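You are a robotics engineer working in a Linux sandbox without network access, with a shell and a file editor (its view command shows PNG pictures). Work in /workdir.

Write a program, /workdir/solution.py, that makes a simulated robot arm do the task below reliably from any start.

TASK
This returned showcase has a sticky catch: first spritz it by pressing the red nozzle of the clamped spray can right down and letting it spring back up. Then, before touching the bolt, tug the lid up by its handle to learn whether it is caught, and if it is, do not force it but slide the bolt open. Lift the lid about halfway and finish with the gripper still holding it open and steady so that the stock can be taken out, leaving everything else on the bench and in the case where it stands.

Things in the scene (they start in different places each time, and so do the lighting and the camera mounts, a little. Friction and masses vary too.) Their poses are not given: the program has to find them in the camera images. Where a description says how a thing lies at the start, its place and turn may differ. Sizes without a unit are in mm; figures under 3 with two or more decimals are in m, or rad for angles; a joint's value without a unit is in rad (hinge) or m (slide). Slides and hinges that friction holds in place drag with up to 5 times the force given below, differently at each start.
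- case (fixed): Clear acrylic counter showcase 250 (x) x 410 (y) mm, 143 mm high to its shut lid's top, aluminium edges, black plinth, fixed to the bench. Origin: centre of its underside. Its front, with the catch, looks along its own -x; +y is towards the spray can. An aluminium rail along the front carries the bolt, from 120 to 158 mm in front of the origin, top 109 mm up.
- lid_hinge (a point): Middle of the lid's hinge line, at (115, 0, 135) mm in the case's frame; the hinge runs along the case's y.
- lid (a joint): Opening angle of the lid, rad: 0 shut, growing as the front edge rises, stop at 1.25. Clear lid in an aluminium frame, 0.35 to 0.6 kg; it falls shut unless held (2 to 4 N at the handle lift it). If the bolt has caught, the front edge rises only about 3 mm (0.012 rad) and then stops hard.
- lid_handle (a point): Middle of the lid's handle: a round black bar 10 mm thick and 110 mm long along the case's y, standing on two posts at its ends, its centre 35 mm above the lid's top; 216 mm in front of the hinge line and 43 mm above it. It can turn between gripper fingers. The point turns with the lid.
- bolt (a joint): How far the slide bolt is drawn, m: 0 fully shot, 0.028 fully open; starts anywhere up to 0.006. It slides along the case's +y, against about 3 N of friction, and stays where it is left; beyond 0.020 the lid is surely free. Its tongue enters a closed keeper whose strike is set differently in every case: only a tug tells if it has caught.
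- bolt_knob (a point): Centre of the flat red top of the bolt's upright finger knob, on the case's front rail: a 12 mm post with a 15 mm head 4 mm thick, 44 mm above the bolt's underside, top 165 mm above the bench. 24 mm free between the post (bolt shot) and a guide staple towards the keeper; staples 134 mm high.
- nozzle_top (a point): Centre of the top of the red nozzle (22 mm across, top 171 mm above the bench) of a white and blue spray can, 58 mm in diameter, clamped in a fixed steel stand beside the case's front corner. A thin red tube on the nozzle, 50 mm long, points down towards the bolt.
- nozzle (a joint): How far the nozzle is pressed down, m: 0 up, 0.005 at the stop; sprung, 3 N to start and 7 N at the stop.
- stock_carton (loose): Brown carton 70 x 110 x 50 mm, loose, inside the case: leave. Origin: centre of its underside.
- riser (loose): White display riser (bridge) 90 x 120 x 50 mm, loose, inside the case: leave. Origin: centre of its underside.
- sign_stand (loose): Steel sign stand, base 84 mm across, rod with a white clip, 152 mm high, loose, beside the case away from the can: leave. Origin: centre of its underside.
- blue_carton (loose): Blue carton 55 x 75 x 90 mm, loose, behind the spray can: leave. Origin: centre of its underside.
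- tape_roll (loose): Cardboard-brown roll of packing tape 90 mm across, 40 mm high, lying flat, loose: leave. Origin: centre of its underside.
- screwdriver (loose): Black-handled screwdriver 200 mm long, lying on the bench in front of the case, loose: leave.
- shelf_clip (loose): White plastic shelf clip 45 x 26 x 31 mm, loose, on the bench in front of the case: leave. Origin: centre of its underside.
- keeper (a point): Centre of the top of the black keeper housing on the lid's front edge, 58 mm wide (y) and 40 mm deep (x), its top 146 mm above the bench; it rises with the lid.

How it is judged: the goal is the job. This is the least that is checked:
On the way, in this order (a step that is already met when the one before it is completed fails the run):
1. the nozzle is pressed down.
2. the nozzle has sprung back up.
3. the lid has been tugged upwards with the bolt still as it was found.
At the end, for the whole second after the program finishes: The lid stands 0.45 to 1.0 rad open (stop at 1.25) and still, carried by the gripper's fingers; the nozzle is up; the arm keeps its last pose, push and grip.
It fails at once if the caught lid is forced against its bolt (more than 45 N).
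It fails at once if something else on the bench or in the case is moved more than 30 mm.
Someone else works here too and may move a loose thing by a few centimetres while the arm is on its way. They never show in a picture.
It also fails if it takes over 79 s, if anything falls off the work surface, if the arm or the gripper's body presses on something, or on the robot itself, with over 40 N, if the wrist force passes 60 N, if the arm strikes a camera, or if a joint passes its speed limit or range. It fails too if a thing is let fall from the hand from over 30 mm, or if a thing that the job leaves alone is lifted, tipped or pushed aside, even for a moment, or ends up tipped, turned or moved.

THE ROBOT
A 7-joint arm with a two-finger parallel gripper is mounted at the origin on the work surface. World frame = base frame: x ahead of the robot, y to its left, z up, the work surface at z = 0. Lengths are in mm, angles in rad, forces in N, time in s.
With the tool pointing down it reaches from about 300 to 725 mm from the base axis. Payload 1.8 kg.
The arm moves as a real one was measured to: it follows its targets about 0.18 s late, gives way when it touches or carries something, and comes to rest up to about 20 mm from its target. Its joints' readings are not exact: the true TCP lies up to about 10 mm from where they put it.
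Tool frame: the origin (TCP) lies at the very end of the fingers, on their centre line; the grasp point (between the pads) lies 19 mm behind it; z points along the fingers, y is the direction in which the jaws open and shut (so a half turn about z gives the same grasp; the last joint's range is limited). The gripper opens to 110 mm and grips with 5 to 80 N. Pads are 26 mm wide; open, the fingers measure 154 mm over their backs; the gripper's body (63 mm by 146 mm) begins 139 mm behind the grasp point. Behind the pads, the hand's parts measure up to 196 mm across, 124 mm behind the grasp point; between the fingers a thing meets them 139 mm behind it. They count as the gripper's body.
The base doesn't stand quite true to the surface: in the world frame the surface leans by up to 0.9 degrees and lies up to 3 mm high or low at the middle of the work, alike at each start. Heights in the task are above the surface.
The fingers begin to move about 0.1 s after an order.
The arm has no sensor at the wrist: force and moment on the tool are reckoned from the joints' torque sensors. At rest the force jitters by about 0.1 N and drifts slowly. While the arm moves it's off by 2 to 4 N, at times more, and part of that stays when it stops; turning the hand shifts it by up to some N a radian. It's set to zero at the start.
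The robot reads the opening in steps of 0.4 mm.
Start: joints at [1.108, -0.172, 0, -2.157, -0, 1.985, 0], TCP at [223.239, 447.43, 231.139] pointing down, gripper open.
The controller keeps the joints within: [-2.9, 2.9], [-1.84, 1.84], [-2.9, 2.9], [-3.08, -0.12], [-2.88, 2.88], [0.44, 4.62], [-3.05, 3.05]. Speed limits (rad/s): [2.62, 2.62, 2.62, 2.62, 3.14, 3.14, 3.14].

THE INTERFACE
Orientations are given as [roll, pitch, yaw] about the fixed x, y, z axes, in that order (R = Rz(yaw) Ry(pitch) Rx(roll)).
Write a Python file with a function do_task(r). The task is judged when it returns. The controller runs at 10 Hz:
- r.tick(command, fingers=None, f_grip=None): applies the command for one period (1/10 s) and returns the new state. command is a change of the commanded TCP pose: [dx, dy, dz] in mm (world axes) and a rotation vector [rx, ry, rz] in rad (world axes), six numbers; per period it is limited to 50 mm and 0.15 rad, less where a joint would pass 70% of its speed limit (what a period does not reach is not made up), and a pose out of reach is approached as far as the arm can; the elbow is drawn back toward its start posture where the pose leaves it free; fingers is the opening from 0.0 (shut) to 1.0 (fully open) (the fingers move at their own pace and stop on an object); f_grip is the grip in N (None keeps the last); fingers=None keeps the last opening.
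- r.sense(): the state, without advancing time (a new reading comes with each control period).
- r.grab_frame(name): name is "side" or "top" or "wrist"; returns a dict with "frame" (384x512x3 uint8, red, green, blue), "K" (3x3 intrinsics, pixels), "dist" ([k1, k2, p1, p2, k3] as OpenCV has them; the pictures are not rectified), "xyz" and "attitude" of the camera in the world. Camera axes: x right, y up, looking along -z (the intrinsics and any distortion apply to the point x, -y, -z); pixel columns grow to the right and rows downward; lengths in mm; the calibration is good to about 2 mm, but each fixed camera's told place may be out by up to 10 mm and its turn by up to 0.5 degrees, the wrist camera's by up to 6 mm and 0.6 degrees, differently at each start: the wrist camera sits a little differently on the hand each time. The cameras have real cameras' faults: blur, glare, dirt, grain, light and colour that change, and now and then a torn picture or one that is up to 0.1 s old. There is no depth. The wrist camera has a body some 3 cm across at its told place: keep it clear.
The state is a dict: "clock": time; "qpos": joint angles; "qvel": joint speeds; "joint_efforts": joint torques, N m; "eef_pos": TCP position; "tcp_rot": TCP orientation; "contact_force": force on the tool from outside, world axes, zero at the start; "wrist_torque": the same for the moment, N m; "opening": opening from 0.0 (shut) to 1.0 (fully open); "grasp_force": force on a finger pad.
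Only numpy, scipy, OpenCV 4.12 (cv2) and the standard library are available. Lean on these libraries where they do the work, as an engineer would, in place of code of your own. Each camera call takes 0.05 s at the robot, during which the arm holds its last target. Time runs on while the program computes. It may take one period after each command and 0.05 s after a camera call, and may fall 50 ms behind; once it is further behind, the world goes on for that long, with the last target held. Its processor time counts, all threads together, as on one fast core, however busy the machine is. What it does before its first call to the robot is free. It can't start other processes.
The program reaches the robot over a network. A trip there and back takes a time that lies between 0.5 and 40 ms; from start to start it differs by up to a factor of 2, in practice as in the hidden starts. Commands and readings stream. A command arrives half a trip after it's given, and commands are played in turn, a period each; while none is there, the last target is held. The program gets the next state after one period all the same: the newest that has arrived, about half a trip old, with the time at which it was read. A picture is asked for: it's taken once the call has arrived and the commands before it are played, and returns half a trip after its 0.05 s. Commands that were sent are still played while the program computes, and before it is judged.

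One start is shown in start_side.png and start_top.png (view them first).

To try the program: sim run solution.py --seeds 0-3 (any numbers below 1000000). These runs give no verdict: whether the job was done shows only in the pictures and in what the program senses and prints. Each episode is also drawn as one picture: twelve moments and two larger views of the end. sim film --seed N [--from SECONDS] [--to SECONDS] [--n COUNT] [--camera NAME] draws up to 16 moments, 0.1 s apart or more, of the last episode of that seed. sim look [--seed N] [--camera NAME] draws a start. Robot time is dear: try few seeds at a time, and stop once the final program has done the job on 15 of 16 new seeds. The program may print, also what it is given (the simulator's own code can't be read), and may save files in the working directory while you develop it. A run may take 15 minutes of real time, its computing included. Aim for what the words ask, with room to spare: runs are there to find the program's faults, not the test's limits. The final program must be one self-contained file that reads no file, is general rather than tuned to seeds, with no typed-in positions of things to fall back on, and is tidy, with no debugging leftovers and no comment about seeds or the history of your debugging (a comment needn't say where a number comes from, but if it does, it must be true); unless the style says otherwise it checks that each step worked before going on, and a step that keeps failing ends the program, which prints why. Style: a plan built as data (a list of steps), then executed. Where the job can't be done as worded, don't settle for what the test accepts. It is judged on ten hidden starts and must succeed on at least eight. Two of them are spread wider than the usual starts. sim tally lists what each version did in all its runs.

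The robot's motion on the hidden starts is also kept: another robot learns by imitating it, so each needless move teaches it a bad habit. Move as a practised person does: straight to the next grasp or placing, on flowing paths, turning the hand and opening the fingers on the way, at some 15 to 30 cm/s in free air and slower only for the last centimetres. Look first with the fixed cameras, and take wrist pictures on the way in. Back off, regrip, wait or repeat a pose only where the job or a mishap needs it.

View /workdir/start_side.png

View /workdir/start_top.png

```bash
cd /workdir; ls -la; sim --help; sim run --help; sim look --help; sim film --help; nproc; python3 -c "import cv2,scipy,matplotlib;print(cv2.__version__)"
```

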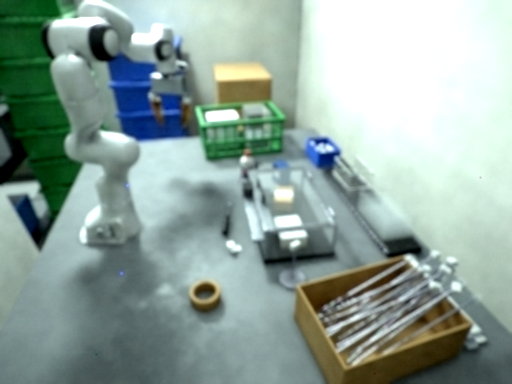

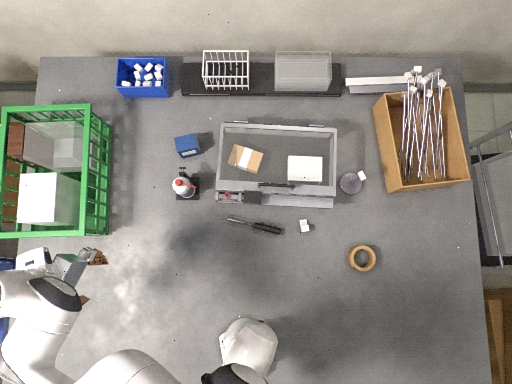

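```text
total 556
drwxr-xr-x  3 agent agent   4096 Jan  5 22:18 .
drwxr-xr-x 23 root  root    4096 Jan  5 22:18 ..
drwxr-xr-x  2 agent agent   4096 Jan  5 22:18 pics
-rw-r--r--  1 agent agent 230902 Jan  1  1970 start_side.png
-rw-r--r--  1 agent agent 320862 Jan  1  1970 start_top.png
usage: sim [-h] {run,look,film,tally} ...

positional arguments:
  {run,look,film,tally}

options:
  -h, --help            show this help message and exit
usage: sim run [-h] [--seeds SEEDS] [--film] program

positional arguments:
  program

options:
  -h, --help     show this help message and exit
  --seeds SEEDS
  --film
usage: sim look [-h] [--seed SEED] [--camera CAMERA]

options:
  -h, --help       show this help message and exit
  --seed SEED
  --camera CAMERA
usage: sim film [-h] [--seed SEED] [--from START] [--to STOP] [--n N]
                [--camera CAMERA]

options:
  -h, --help       show this help message and exit
  --seed SEED
  --from START
  --to STOP
  --n N
  --camera CAMERA
4
Traceback (most recent call last):
  File "<string>", line 1, in <module>
    import cv2,scipy,matplotlib;print(cv2.__version__)
    ^^^^^^^^^^^^^^^^^^^^^^^^^^^
ModuleNotFoundError: No module named 'matplotlib'
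```

```bash
cd /workdir; cat > cap.py <<'E'
import pickle, numpy as np, os, time
def do_task(r):
    d={'s':r.sense()}
    for n in ['top','side','wrist']:
        d[n]=[r.grab_frame(n) for i in range(3 if n=='top' else 1)]
        f=d[n][0]
        print(n,{k:np.round(v,3).tolist() for k,v in f.items() if k!='frame'})
    print(d['s'])
    os.makedirs('data',exist_ok=True)
    pickle.dump(d,open('data/cap_%d.pkl'%int(abs(d['top'][0]['xyz'][0])*1000),'wb'))
E
sim run cap.py --seeds 0-5; ls data pics; sim look --seed 1 --camera wrist; sim tally
python3 -c "
import cv2
a=cv2.imread('start_top.png')[100:250,150:380];cv2.imwrite('z.png',cv2.resize(a,None,fx=5,fy=5,interpolation=cv2.INTER_CUBIC))"
```

View /workdir/z.png

```text
seed 0: ran (1.56 s)
  peaks (forces smoothed over 0.04 s; joint_speed as a share of its limit): {'wrist_N': 0.03, 'joint_speed': 0.0}
  printed:
    top {'K': [[345.864, 0.0, 254.46], [0.0, 345.44, 193.212], [0.0, 0.0, 1.0]], 'dist': [-0.054, 0.062, 0.0, 0.001, -0.02], 'xyz': [309.842, -39.136, 1254.113], 'attitude': [0.169, -0.013, -1.581]}
    side {'K': [[338.336, 0.0, 255.5], [0.0, 338.336, 191.5], [0.0, 0.0, 1.0]], 'dist': [-0.05, 0.06, 0.0, 0.0, 0.0], 'xyz': [276.921, -1081.981, 800.102], 'attitude': [1.001, -0.008, -0.209]}
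    wrist {'K': [[348.344, 0.0, 248.9], [0.0, 347.448, 193.708], [0.0, 0.0, 1.0]], 'dist': [-0.053, 0.059, 0.001, 0.0, -0.019], 'xyz': [252.873, 518.518, 451.148], 'attitude': [-0.236, -0.001, -0.462]}
    {'clock': 0.0, 'qpos': array([ 1.10799889e+00, -1.68890768e-01,  2.34023099e-06, -2.15619083e+00,
            1.32002625e-06,  1.98542882e+00,  2.07120984e-06]), 'qvel': array([-0.0016347 , -0.00081029, -0.00130796,  0.00017802,  0.00072409,
            0.00276539,  0.00031771]), 'joint_efforts': array([ 1.38126500e-01, -2.70511112e+01,  1.59009199e-02,  2.53108686e+01,
            7.56879261e-01,  2.68424826e+00, -4.78927858e-02]), 'eef_pos': array([223.27261678, 447.49927812, 230.00099216]), 'tcp_rot': array([-3.14159184e+00,  1.87124851e-03,  1.10799859e+00]), 'contact_force': array([0., 0., 0.]), 'wrist_torque': array([-0.00350954, -0.0022701 , -0.00527891]), 'grasp_force': 0.0, 'opening': 1.0002533936651583}
seed 1: ran (1.56 s)
  peaks (forces smoothed over 0.04 s; joint_speed as a share of its limit): {'wrist_N': 0.03, 'joint_speed': 0.0}
  printed:
    top {'K': [[345.864, 0.0, 254.46], [0.0, 345.44, 193.212], [0.0, 0.0, 1.0]], 'dist': [-0.054, 0.062, 0.0, 0.001, -0.02], 'xyz': [287.377, -26.847, 1271.84], 'attitude': [0.178, -0.005, -1.591]}
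    side {'K': [[338.336, 0.0, 255.5], [0.0, 338.336, 191.5], [0.0, 0.0, 1.0]], 'dist': [-0.05, 0.06, 0.0, 0.0, 0.0], 'xyz': [276.59, -1067.897, 814.838], 'attitude': [0.986, 0.021, -0.23]}
    wrist {'K': [[348.344, 0.0, 248.9], [0.0, 347.448, 193.708], [0.0, 0.0, 1.0]], 'dist': [-0.053, 0.059, 0.001, 0.0, -0.019], 'xyz': [252.873, 518.518, 451.15], 'attitude': [-0.236, -0.001, -0.462]}
    {'clock': 0.0, 'qpos': array([ 1.10800032e+00, -1.68889454e-01,  3.41064665e-07, -2.15619226e+00,
            1.72497708e-06,  1.98543261e+00, -7.62240485e-07]), 'qvel': array([-0.00139356, -0.00019788,  0.00183819,  0.0016046 ,  0.00093109,
            0.00151368,  0.00079015]), 'joint_efforts': array([ 1.39728685e-01, -2.70391894e+01,  2.16321518e-02,  2.53250601e+01,
            7.67499027e-01,  2.68882706e+00, -4.80794487e-02]), 'eef_pos': array([223.27298012, 447.49973912, 229.99999299]), 'tcp_rot': array([-3.14159113e+00,  1.87019744e-03,  1.10800072e+00]), 'contact_force': array([0., 0., 0.]), 'wrist_torque': array([ 0.00520928, -0.01191858,  0.00352623]), 'grasp_force': 0.0, 'opening': 1.0002533936651583}
seed 2: ran (1.56 s)
  peaks (forces smoothed over 0.04 s; joint_speed as a share of its limit): {'wrist_N': 0.03, 'joint_speed': 0.0}
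  printed:
    top {'K': [[345.864, 0.0, 254.46], [0.0, 345.44, 193.212], [0.0, 0.0, 1.0]], 'dist': [-0.054, 0.062, 0.0, 0.001, -0.02], 'xyz': [302.306, -11.693, 1281.454], 'attitude': [0.174, -0.038, -1.557]}
    side {'K': [[338.336, 0.0, 255.5], [0.0, 338.336, 191.5], [0.0, 0.0, 1.0]], 'dist': [-0.05, 0.06, 0.0, 0.0, 0.0], 'xyz': [273.955, -1061.241, 837.225], 'attitude': [0.97, -0.017, -0.224]}
    wrist {'K': [[348.344, 0.0, 248.9], [0.0, 347.448, 193.708], [0.0, 0.0, 1.0]], 'dist': [-0.053, 0.059, 0.001, 0.0, -0.019], 'xyz': [252.875, 518.513, 451.154], 'attitude': [-0.236, -0.001, -0.462]}
    {'clock': 0.0, 'qpos': array([ 1.10800225e+00, -1.68889405e-01,  1.26304456e-06, -2.15619097e+00,
            1.65345375e-07,  1.98543376e+00,  1.93112568e-07]), 'qvel': array([ 0.00104229,  0.00046007,  0.00104598, -0.00102417,  0.00072752,
            0.00067227,  0.00028041]), 'joint_efforts': array([ 1.37911427e-01, -2.70501322e+01,  3.81411629e-03,  2.53107385e+01,
            7.60145359e-01,  2.68505738e+00, -6.07880704e-02]), 'eef_pos': array([223.27254363, 447.50101822, 230.00067918]), 'tcp_rot': array([3.14159259e+00, 1.86780321e-03, 1.10800323e+00]), 'contact_force': array([0., 0., 0.]), 'wrist_torque': array([ 0.00131194,  0.00684447, -0.00372775]), 'grasp_force': 0.0, 'opening': 1.0002533936651583}
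seed 3: ran (1.56 s)
  peaks (forces smoothed over 0.04 s; joint_speed as a share of its limit): {'wrist_N': 0.03, 'joint_speed': 0.0}
  printed:
    top {'K': [[345.864, 0.0, 254.46], [0.0, 345.44, 193.212], [0.0, 0.0, 1.0]], 'dist': [-0.054, 0.062, 0.0, 0.001, -0.02], 'xyz': [314.87, -28.24, 1281.72], 'attitude': [0.143, -0.007, -1.547]}
    side {'K': [[338.336, 0.0, 255.5], [0.0, 338.336, 191.5], [0.0, 0.0, 1.0]], 'dist': [-0.05, 0.06, 0.0, 0.0, 0.0], 'xyz': [256.377, -1054.264, 802.349], 'attitude': [0.992, -0.015, -0.222]}
    wrist {'K': [[348.344, 0.0, 248.9], [0.0, 347.448, 193.708], [0.0, 0.0, 1.0]], 'dist': [-0.053, 0.059, 0.001, 0.0, -0.019], 'xyz': [252.874, 518.516, 451.149], 'attitude': [-0.236, -0.001, -0.462]}
    {'clock': 0.0, 'qpos': array([ 1.10800086e+00, -1.68889663e-01, -1.68743318e-07, -2.15619113e+00,
            3.65433837e-06,  1.98543185e+00,  6.45141149e-07]), 'qvel': array([ 1.81519792e-04,  7.85523510e-04, -2.67688692e-04, -6.40227208e-04,
           -7.14034883e-05, -7.41393922e-04,  6.53639228e-05]), 'joint_efforts': array([ 1.50015136e-01, -2.70450412e+01,  1.00383437e-02,  2.52998509e+01,
            7.59835414e-01,  2.69197707e+00, -4.55913233e-02]), 'eef_pos': array([223.27257495, 447.50021228, 230.00056487]), 'tcp_rot': array([-3.14158928e+00,  1.86961359e-03,  1.10799858e+00]), 'contact_force': array([0., 0., 0.]), 'wrist_torque': array([-0.003467  , -0.00481976, -0.00737024]), 'grasp_force': 0.0, 'opening': 1.0002533936651583}
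seed 4: ran (1.57 s)
  peaks (forces smoothed over 0.04 s; joint_speed as a share of its limit): {'wrist_N': 0.04, 'joint_speed': 0.0}
  printed:
    top {'K': [[345.864, 0.0, 254.46], [0.0, 345.44, 193.212], [0.0, 0.0, 1.0]], 'dist': [-0.054, 0.062, 0.0, 0.001, -0.02], 'xyz': [289.252, -40.511, 1273.64], 'attitude': [0.179, 0.003, -1.562]}
    side {'K': [[338.336, 0.0, 255.5], [0.0, 338.336, 191.5], [0.0, 0.0, 1.0]], 'dist': [-0.05, 0.06, 0.0, 0.0, 0.0], 'xyz': [292.028, -1096.245, 829.832], 'attitude': [0.988, -0.001, -0.171]}
    wrist {'K': [[348.344, 0.0, 248.9], [0.0, 347.448, 193.708], [0.0, 0.0, 1.0]], 'dist': [-0.053, 0.059, 0.001, 0.0, -0.019], 'xyz': [252.872, 518.52, 451.15], 'attitude': [-0.236, -0.001, -0.462]}
    {'clock': 0.0, 'qpos': array([ 1.10800066e+00, -1.68889394e-01,  8.58243916e-07, -2.15618998e+00,
            2.02400802e-06,  1.98543176e+00, -2.46567102e-06]), 'qvel': array([-4.62450531e-04, -8.59630098e-04, -6.99318606e-04,  5.66938005e-04,
            5.61052101e-04, -6.83608441e-05,  6.10883261e-05]), 'joint_efforts': array([ 1.42189763e-01, -2.70597806e+01,  5.68174020e-03,  2.53129248e+01,
            7.54412051e-01,  2.70075215e+00, -6.36761189e-02]), 'eef_pos': array([223.27283351, 447.50056451, 230.00096411]), 'tcp_rot': array([-3.14159094e+00,  1.86883107e-03,  1.10800315e+00]), 'contact_force': array([0., 0., 0.]), 'wrist_torque': array([ 0.01368962, -0.00983246,  0.01470109]), 'grasp_force': 0.0, 'opening': 1.0002533936651583}
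seed 5: ran (1.56 s)
  peaks (forces smoothed over 0.04 s; joint_speed as a share of its limit): {'wrist_N': 0.03, 'joint_speed': 0.0}
  printed:
    top {'K': [[345.864, 0.0, 254.46], [0.0, 345.44, 193.212], [0.0, 0.0, 1.0]], 'dist': [-0.054, 0.062, 0.0, 0.001, -0.02], 'xyz': [299.413, -16.42, 1262.215], 'attitude': [0.166, -0.028, -1.59]}
    side {'K': [[338.336, 0.0, 255.5], [0.0, 338.336, 191.5], [0.0, 0.0, 1.0]], 'dist': [-0.05, 0.06, 0.0, 0.0, 0.0], 'xyz': [257.409, -1071.511, 822.532], 'attitude': [1.004, 0.018, -0.233]}
    wrist {'K': [[348.344, 0.0, 248.9], [0.0, 347.448, 193.708], [0.0, 0.0, 1.0]], 'dist': [-0.053, 0.059, 0.001, 0.0, -0.019], 'xyz': [252.876, 518.513, 451.153], 'attitude': [-0.236, -0.001, -0.462]}
    {'clock': 0.0, 'qpos': array([ 1.10800097e+00, -1.68890914e-01,  4.85498620e-07, -2.15619332e+00,
            2.29632732e-06,  1.98542995e+00, -2.89985124e-06]), 'qvel': array([-0.0007945 , -0.0015891 ,  0.0005592 ,  0.00015232,  0.00065547,
           -0.00181785, -0.000895  ]), 'joint_efforts': array([ 1.47162306e-01, -2.70626762e+01,  1.66082359e-02,  2.52943634e+01,
            7.52260738e-01,  2.68209662e+00, -4.30276897e-02]), 'eef_pos': array([223.27193646, 447.49888877, 229.99999292]), 'tcp_rot': array([-3.14159063e+00,  1.87244783e-03,  1.10800342e+00]), 'contact_force': array([0., 0., 0.]), 'wrist_torque': array([-0.00115693,  0.00309674,  0.0049641 ]), 'grasp_force': 0.0, 'opening': 1.0002533936651583}
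6 run
data:
cap_287376.pkl
cap_289251.pkl
cap_299413.pkl
cap_302306.pkl
cap_309841.pkl
cap_314870.pkl

pics:
picture: /workdir/pics/look_1.png
version 1, cap.py: 6 runs, on seeds 0-5; peak wrist force 0 N, highest fall 0 mm, largest shift of a thing to be left alone 0 mm
The program as it stands hasn't run.
```

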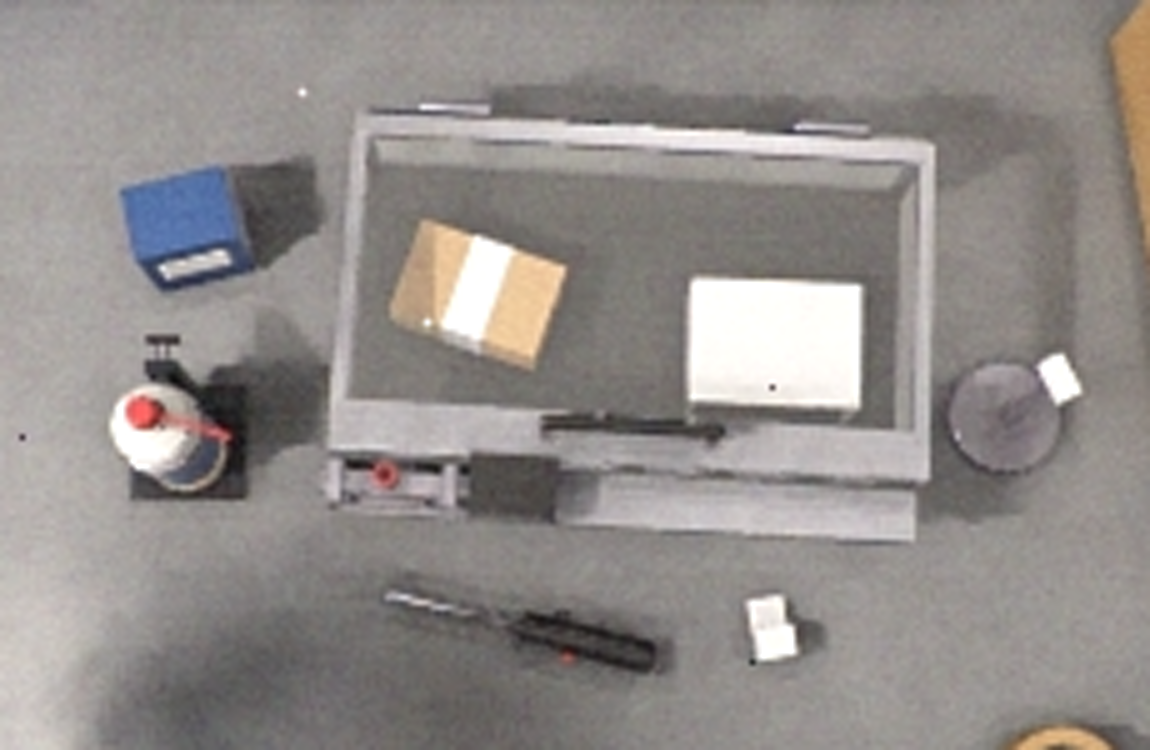

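```bash
cd /workdir; cat > v.py <<'E'
import pickle,glob,cv2,numpy as np
ids=['309841','287376','302306','314870','289251','299413']
D=[pickle.load(open(f'data/cap_{i}.pkl','rb')) for i in ids]
def grid(L,n): 
    L=L+[L[0]*0]*((-len(L))%n)
    return np.vstack([np.hstack(L[i:i+n]) for i in range(0,len(L),n)])
if __name__=='__main__':
    cv2.imwrite('z.png',grid([cv2.resize(d['top'][0]['frame'][80:270,130:400,::-1],None,fx=3,fy=3,interpolation=cv2.INTER_CUBIC) for d in D],2))
    cv2.imwrite('z2.png',grid([d['wrist'][0]['frame'][...,::-1] for d in D[:3]]+[d['side'][0]['frame'][...,::-1] for d in D],3))
E
python3 v.py
```

View /workdir/z.png

View /workdir/z2.png

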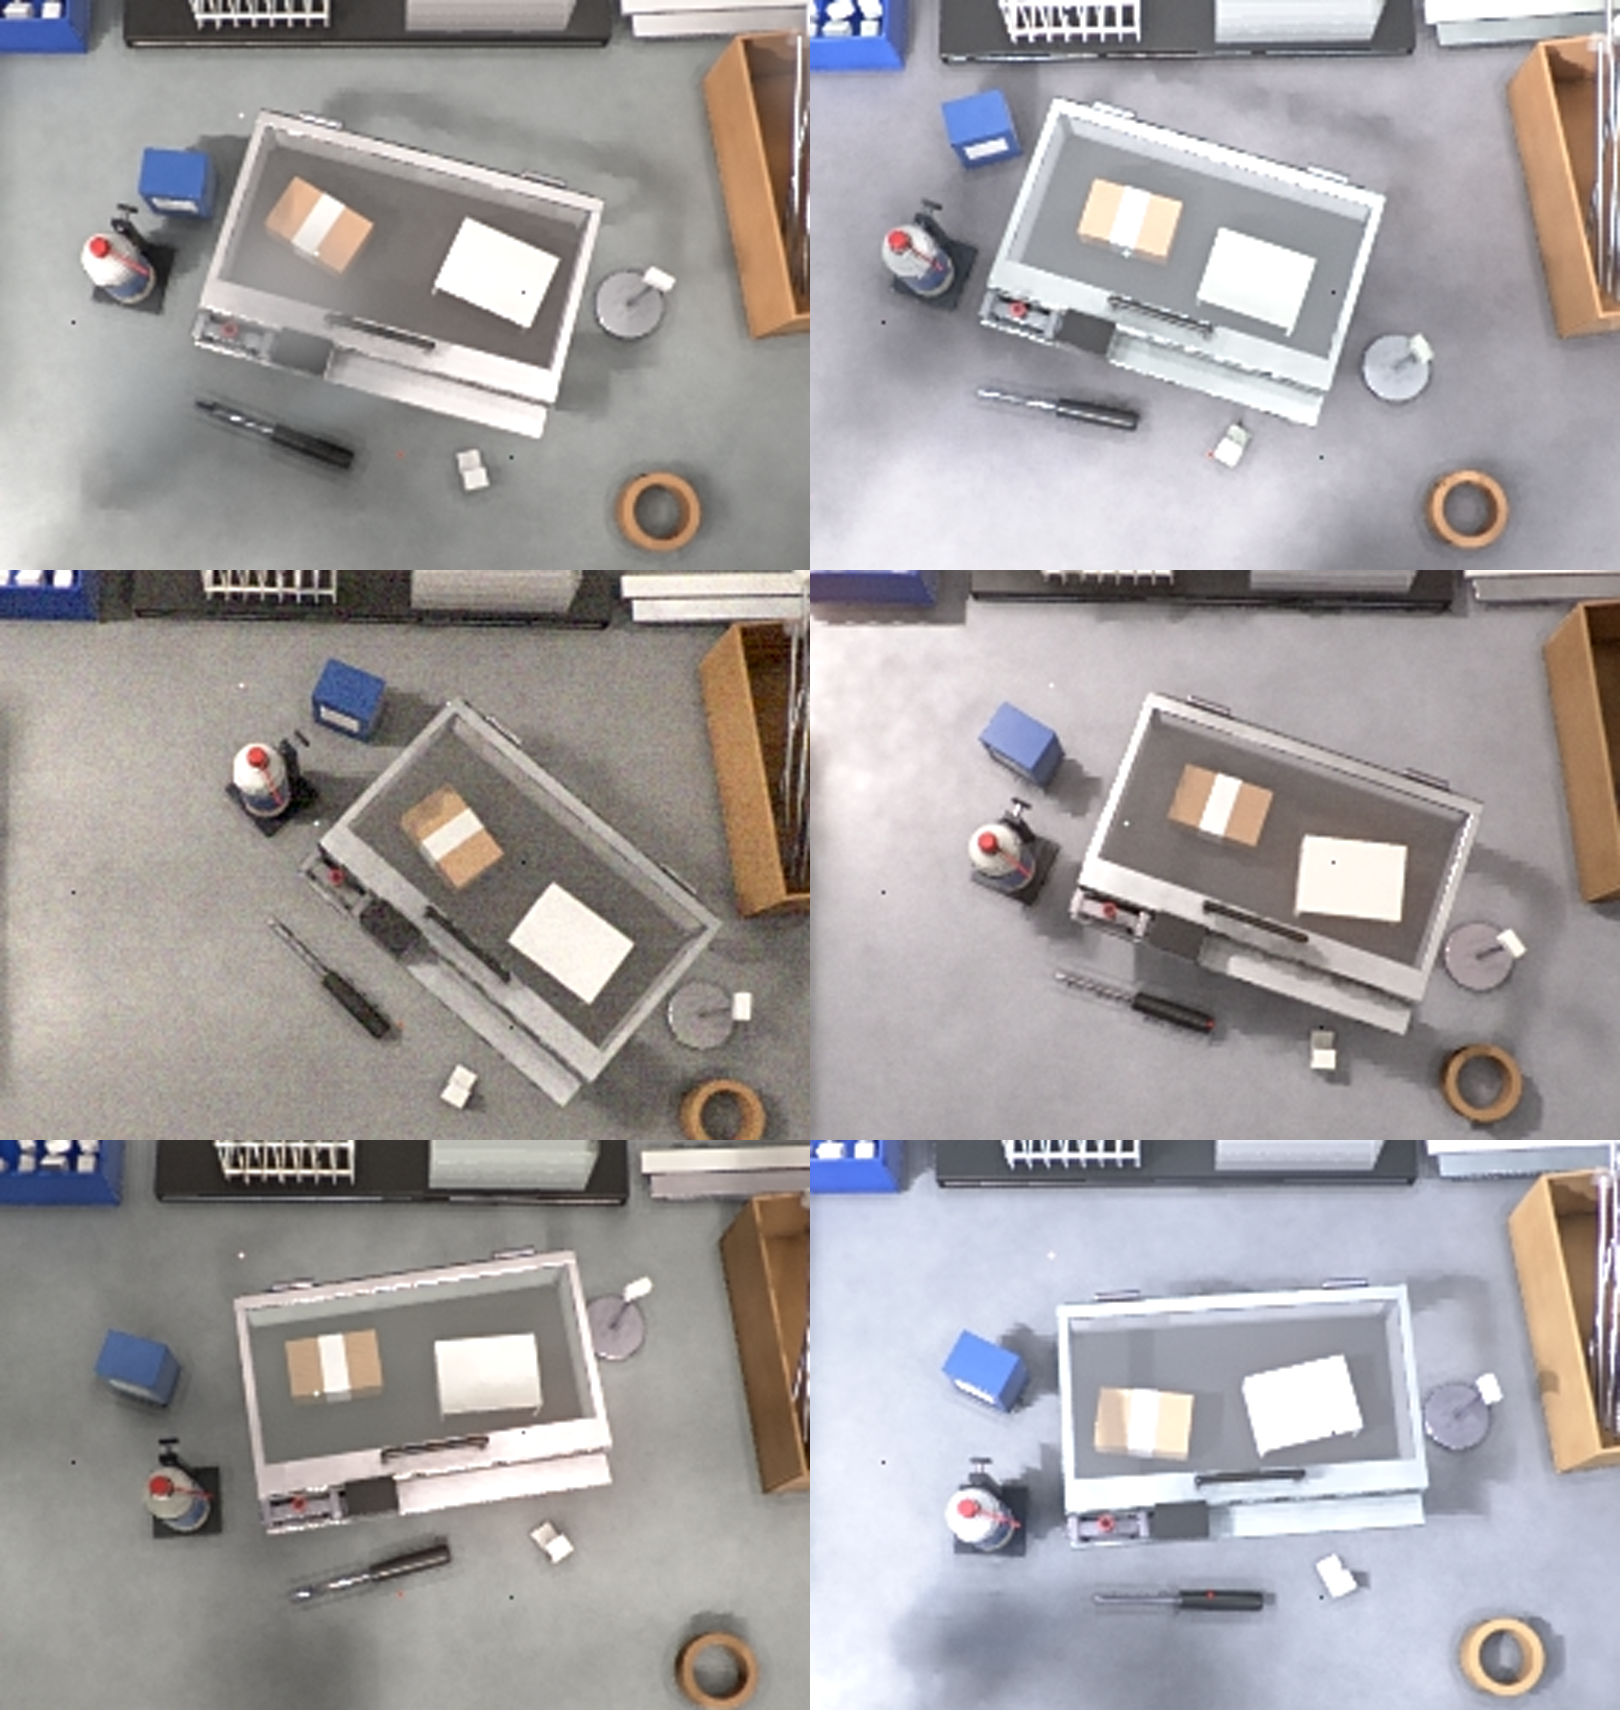

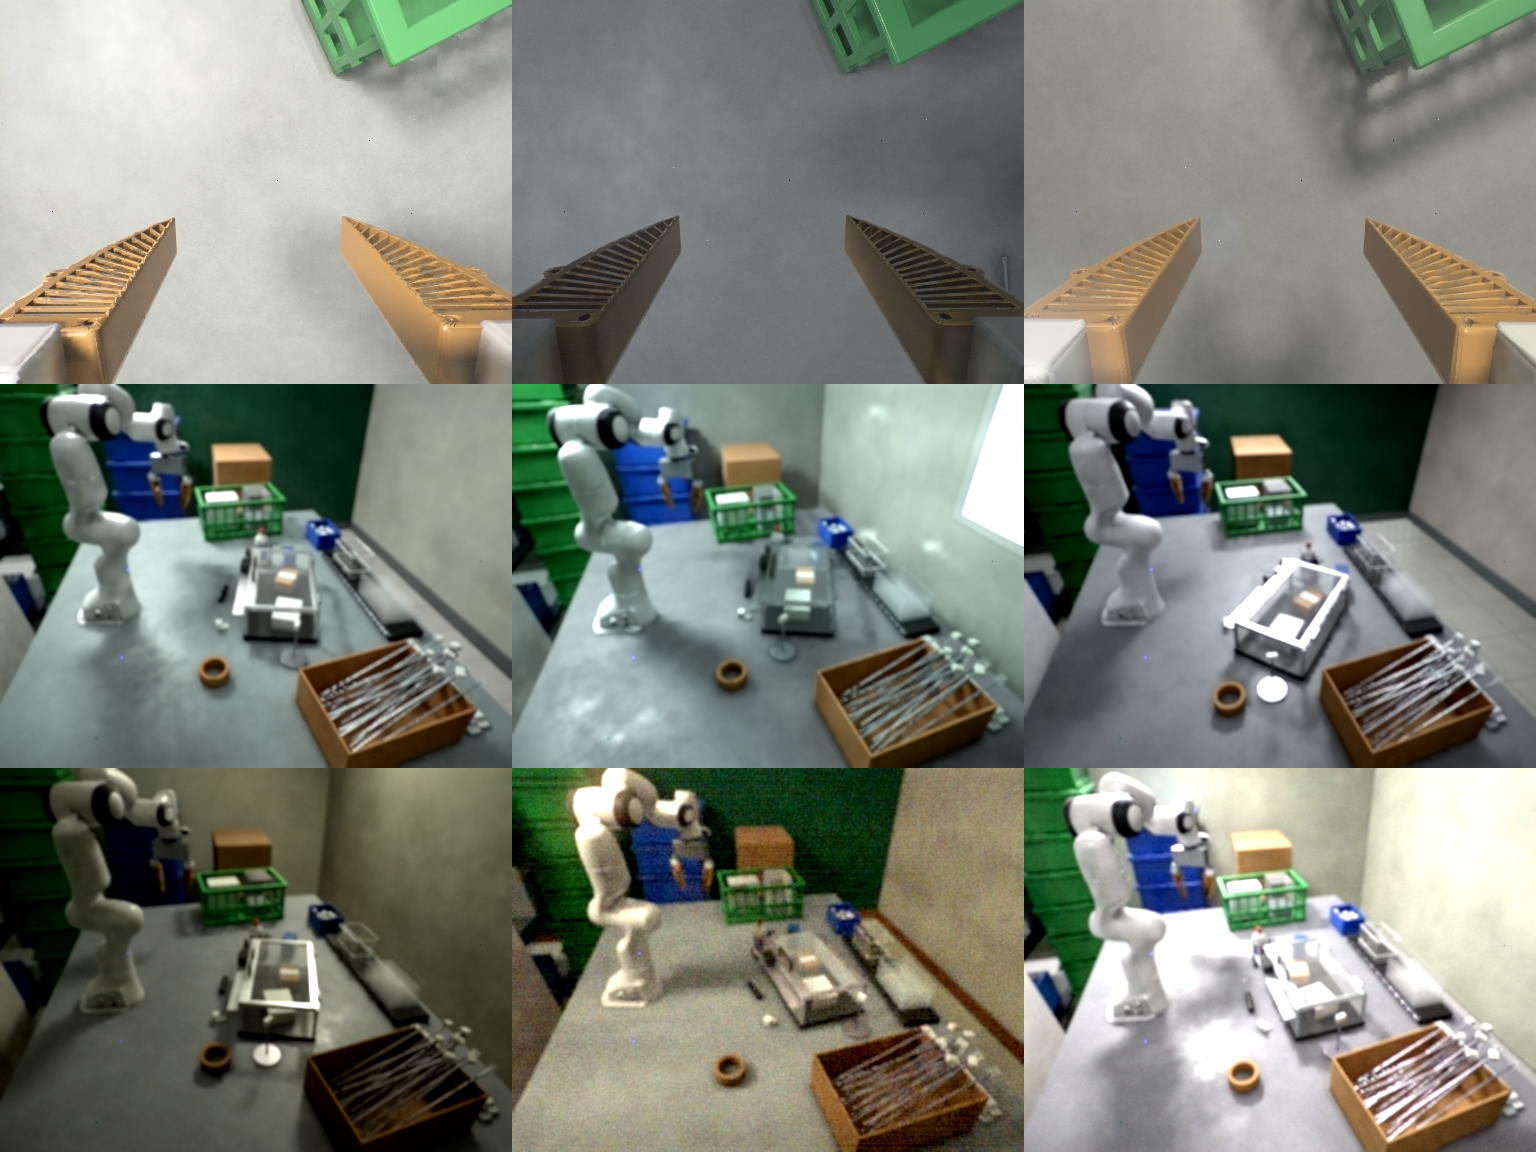

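```bash
cd /workdir; cat > geo.py <<'E'
import cv2, numpy as np
from scipy.spatial.transform import Rotation as Rot
from scipy import ndimage, optimize
class View:
    def __init__(s,f):
        s.img=f['frame'];s.K=np.array(f['K'],float);s.dist=np.array(f['dist'],float);s.pos=np.array(f['xyz'],float)
        s.R=Rot.from_euler('xyz',f['attitude']).as_matrix()@np.diag([1,-1,-1.])
    def project(s,P):
        c=(np.asarray(P,float)-s.pos)@s.R
        x,y=c[...,0]/c[...,2],c[...,1]/c[...,2];k1,k2,p1,p2,k3=s.dist;r=np.minimum(x*x+y*y,1.5)
        g=1+r*(k1+r*(k2+r*k3))
        return np.stack([(x*g+2*p1*x*y+p2*(r+2*x*x))*s.K[0,0]+s.K[0,2],(y*g+p1*(r+2*y*y)+2*p2*x*y)*s.K[1,1]+s.K[1,2]],-1)
    def back(s,uv,z):
        n=cv2.undistortPoints(np.array(uv,float).reshape(1,1,2),s.K,s.dist).ravel()
        d=s.R@[*n,1];return s.pos+d*(z-s.pos[2])/d[2]
    def plan(s,pose,z,xs,ys):
        X,Y=np.meshgrid(xs,ys,indexing='ij');c,sn=np.cos(pose[2]),np.sin(pose[2])
        uv=s.project(np.stack([pose[0]+c*X-sn*Y,pose[1]+sn*X+c*Y,X*0+z],-1)).astype(np.float32)
        return cv2.remap(s.img,uv,None,cv2.INTER_CUBIC)
E
cat > m.py <<'E'
from v import *;from geo import *
# hand-picked lid corners (back+y, back-y, front-y), knob, nozzle in the montage
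pts=[[(260,109),(604,201),(555,404),(230,329),(99,246)],[(1055,98),(1386,195),(1330,392),(1016,308),(897,238)],[(455,697),(721,923),(590,1082),(335,876),(257,756)],[(1150,693),(1484,802),(1421,1003),(1108,910),(987,843)],[(234,1300),(574,1249),(610,1447),(298,1503),(161,1489)],[(1057,1304),(1407,1286),(1425,1492),(1105,1522),(966,1505)]]
out=[]
for i,(d,p) in enumerate(zip(D,pts)):
    V=View(d['top'][0]);uv=(np.array(p)-[810*(i%2),570*(i//2)]+.5)/3-.5+[130,80]
    W=[V.back(u,z)[:2] for u,z in zip(uv,[143,143,143,165,171])]
    e=W[0]-W[1];yaw=np.arctan2(e[1],e[0])-np.pi/2;c=(W[0]+W[2])/2
    R=np.array([[np.cos(yaw),-np.sin(yaw)],[np.sin(yaw),np.cos(yaw)]])
    print(c.round(),round(yaw,3),np.linalg.norm(e).round(),np.linalg.norm(W[1]-W[2]).round(),((W[3]-c)@R).round(),((W[4]-c)@R).round(),W[4].round())
    out.append(V.plan([*c,yaw],143,np.arange(200,-200,-1.),np.arange(400,-300,-1.))[...,::-1])
m=cv2.resize(np.mean(out,0).astype(np.uint8),None,fx=2,fy=2)
cv2.imwrite('z.png',m)
E
python3 m.py
```

View /workdir/z.png

```text
[598. -89.] -0.28 401.0 237.0 [-137.  156.] [-88. 318.] [601. 240.]
[605. -43.] -0.319 397.0 237.0 [-134.  156.] [-99. 306.] [606. 278.]
[ 538. -217.] -0.711 399.0 237.0 [-137.  158.] [-94. 313.] [671.  82.]
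[ 556. -141.] -0.301 400.0 241.0 [-135.  159.] [-108.  308.] [544. 185.]
[619. -85.] 0.166 397.0 237.0 [-130.  156.] [-93. 300.] [478. 195.]
[ 580. -114.] 0.046 398.0 238.0 [-134.  155.] [-108.  301.] [459. 181.]
```

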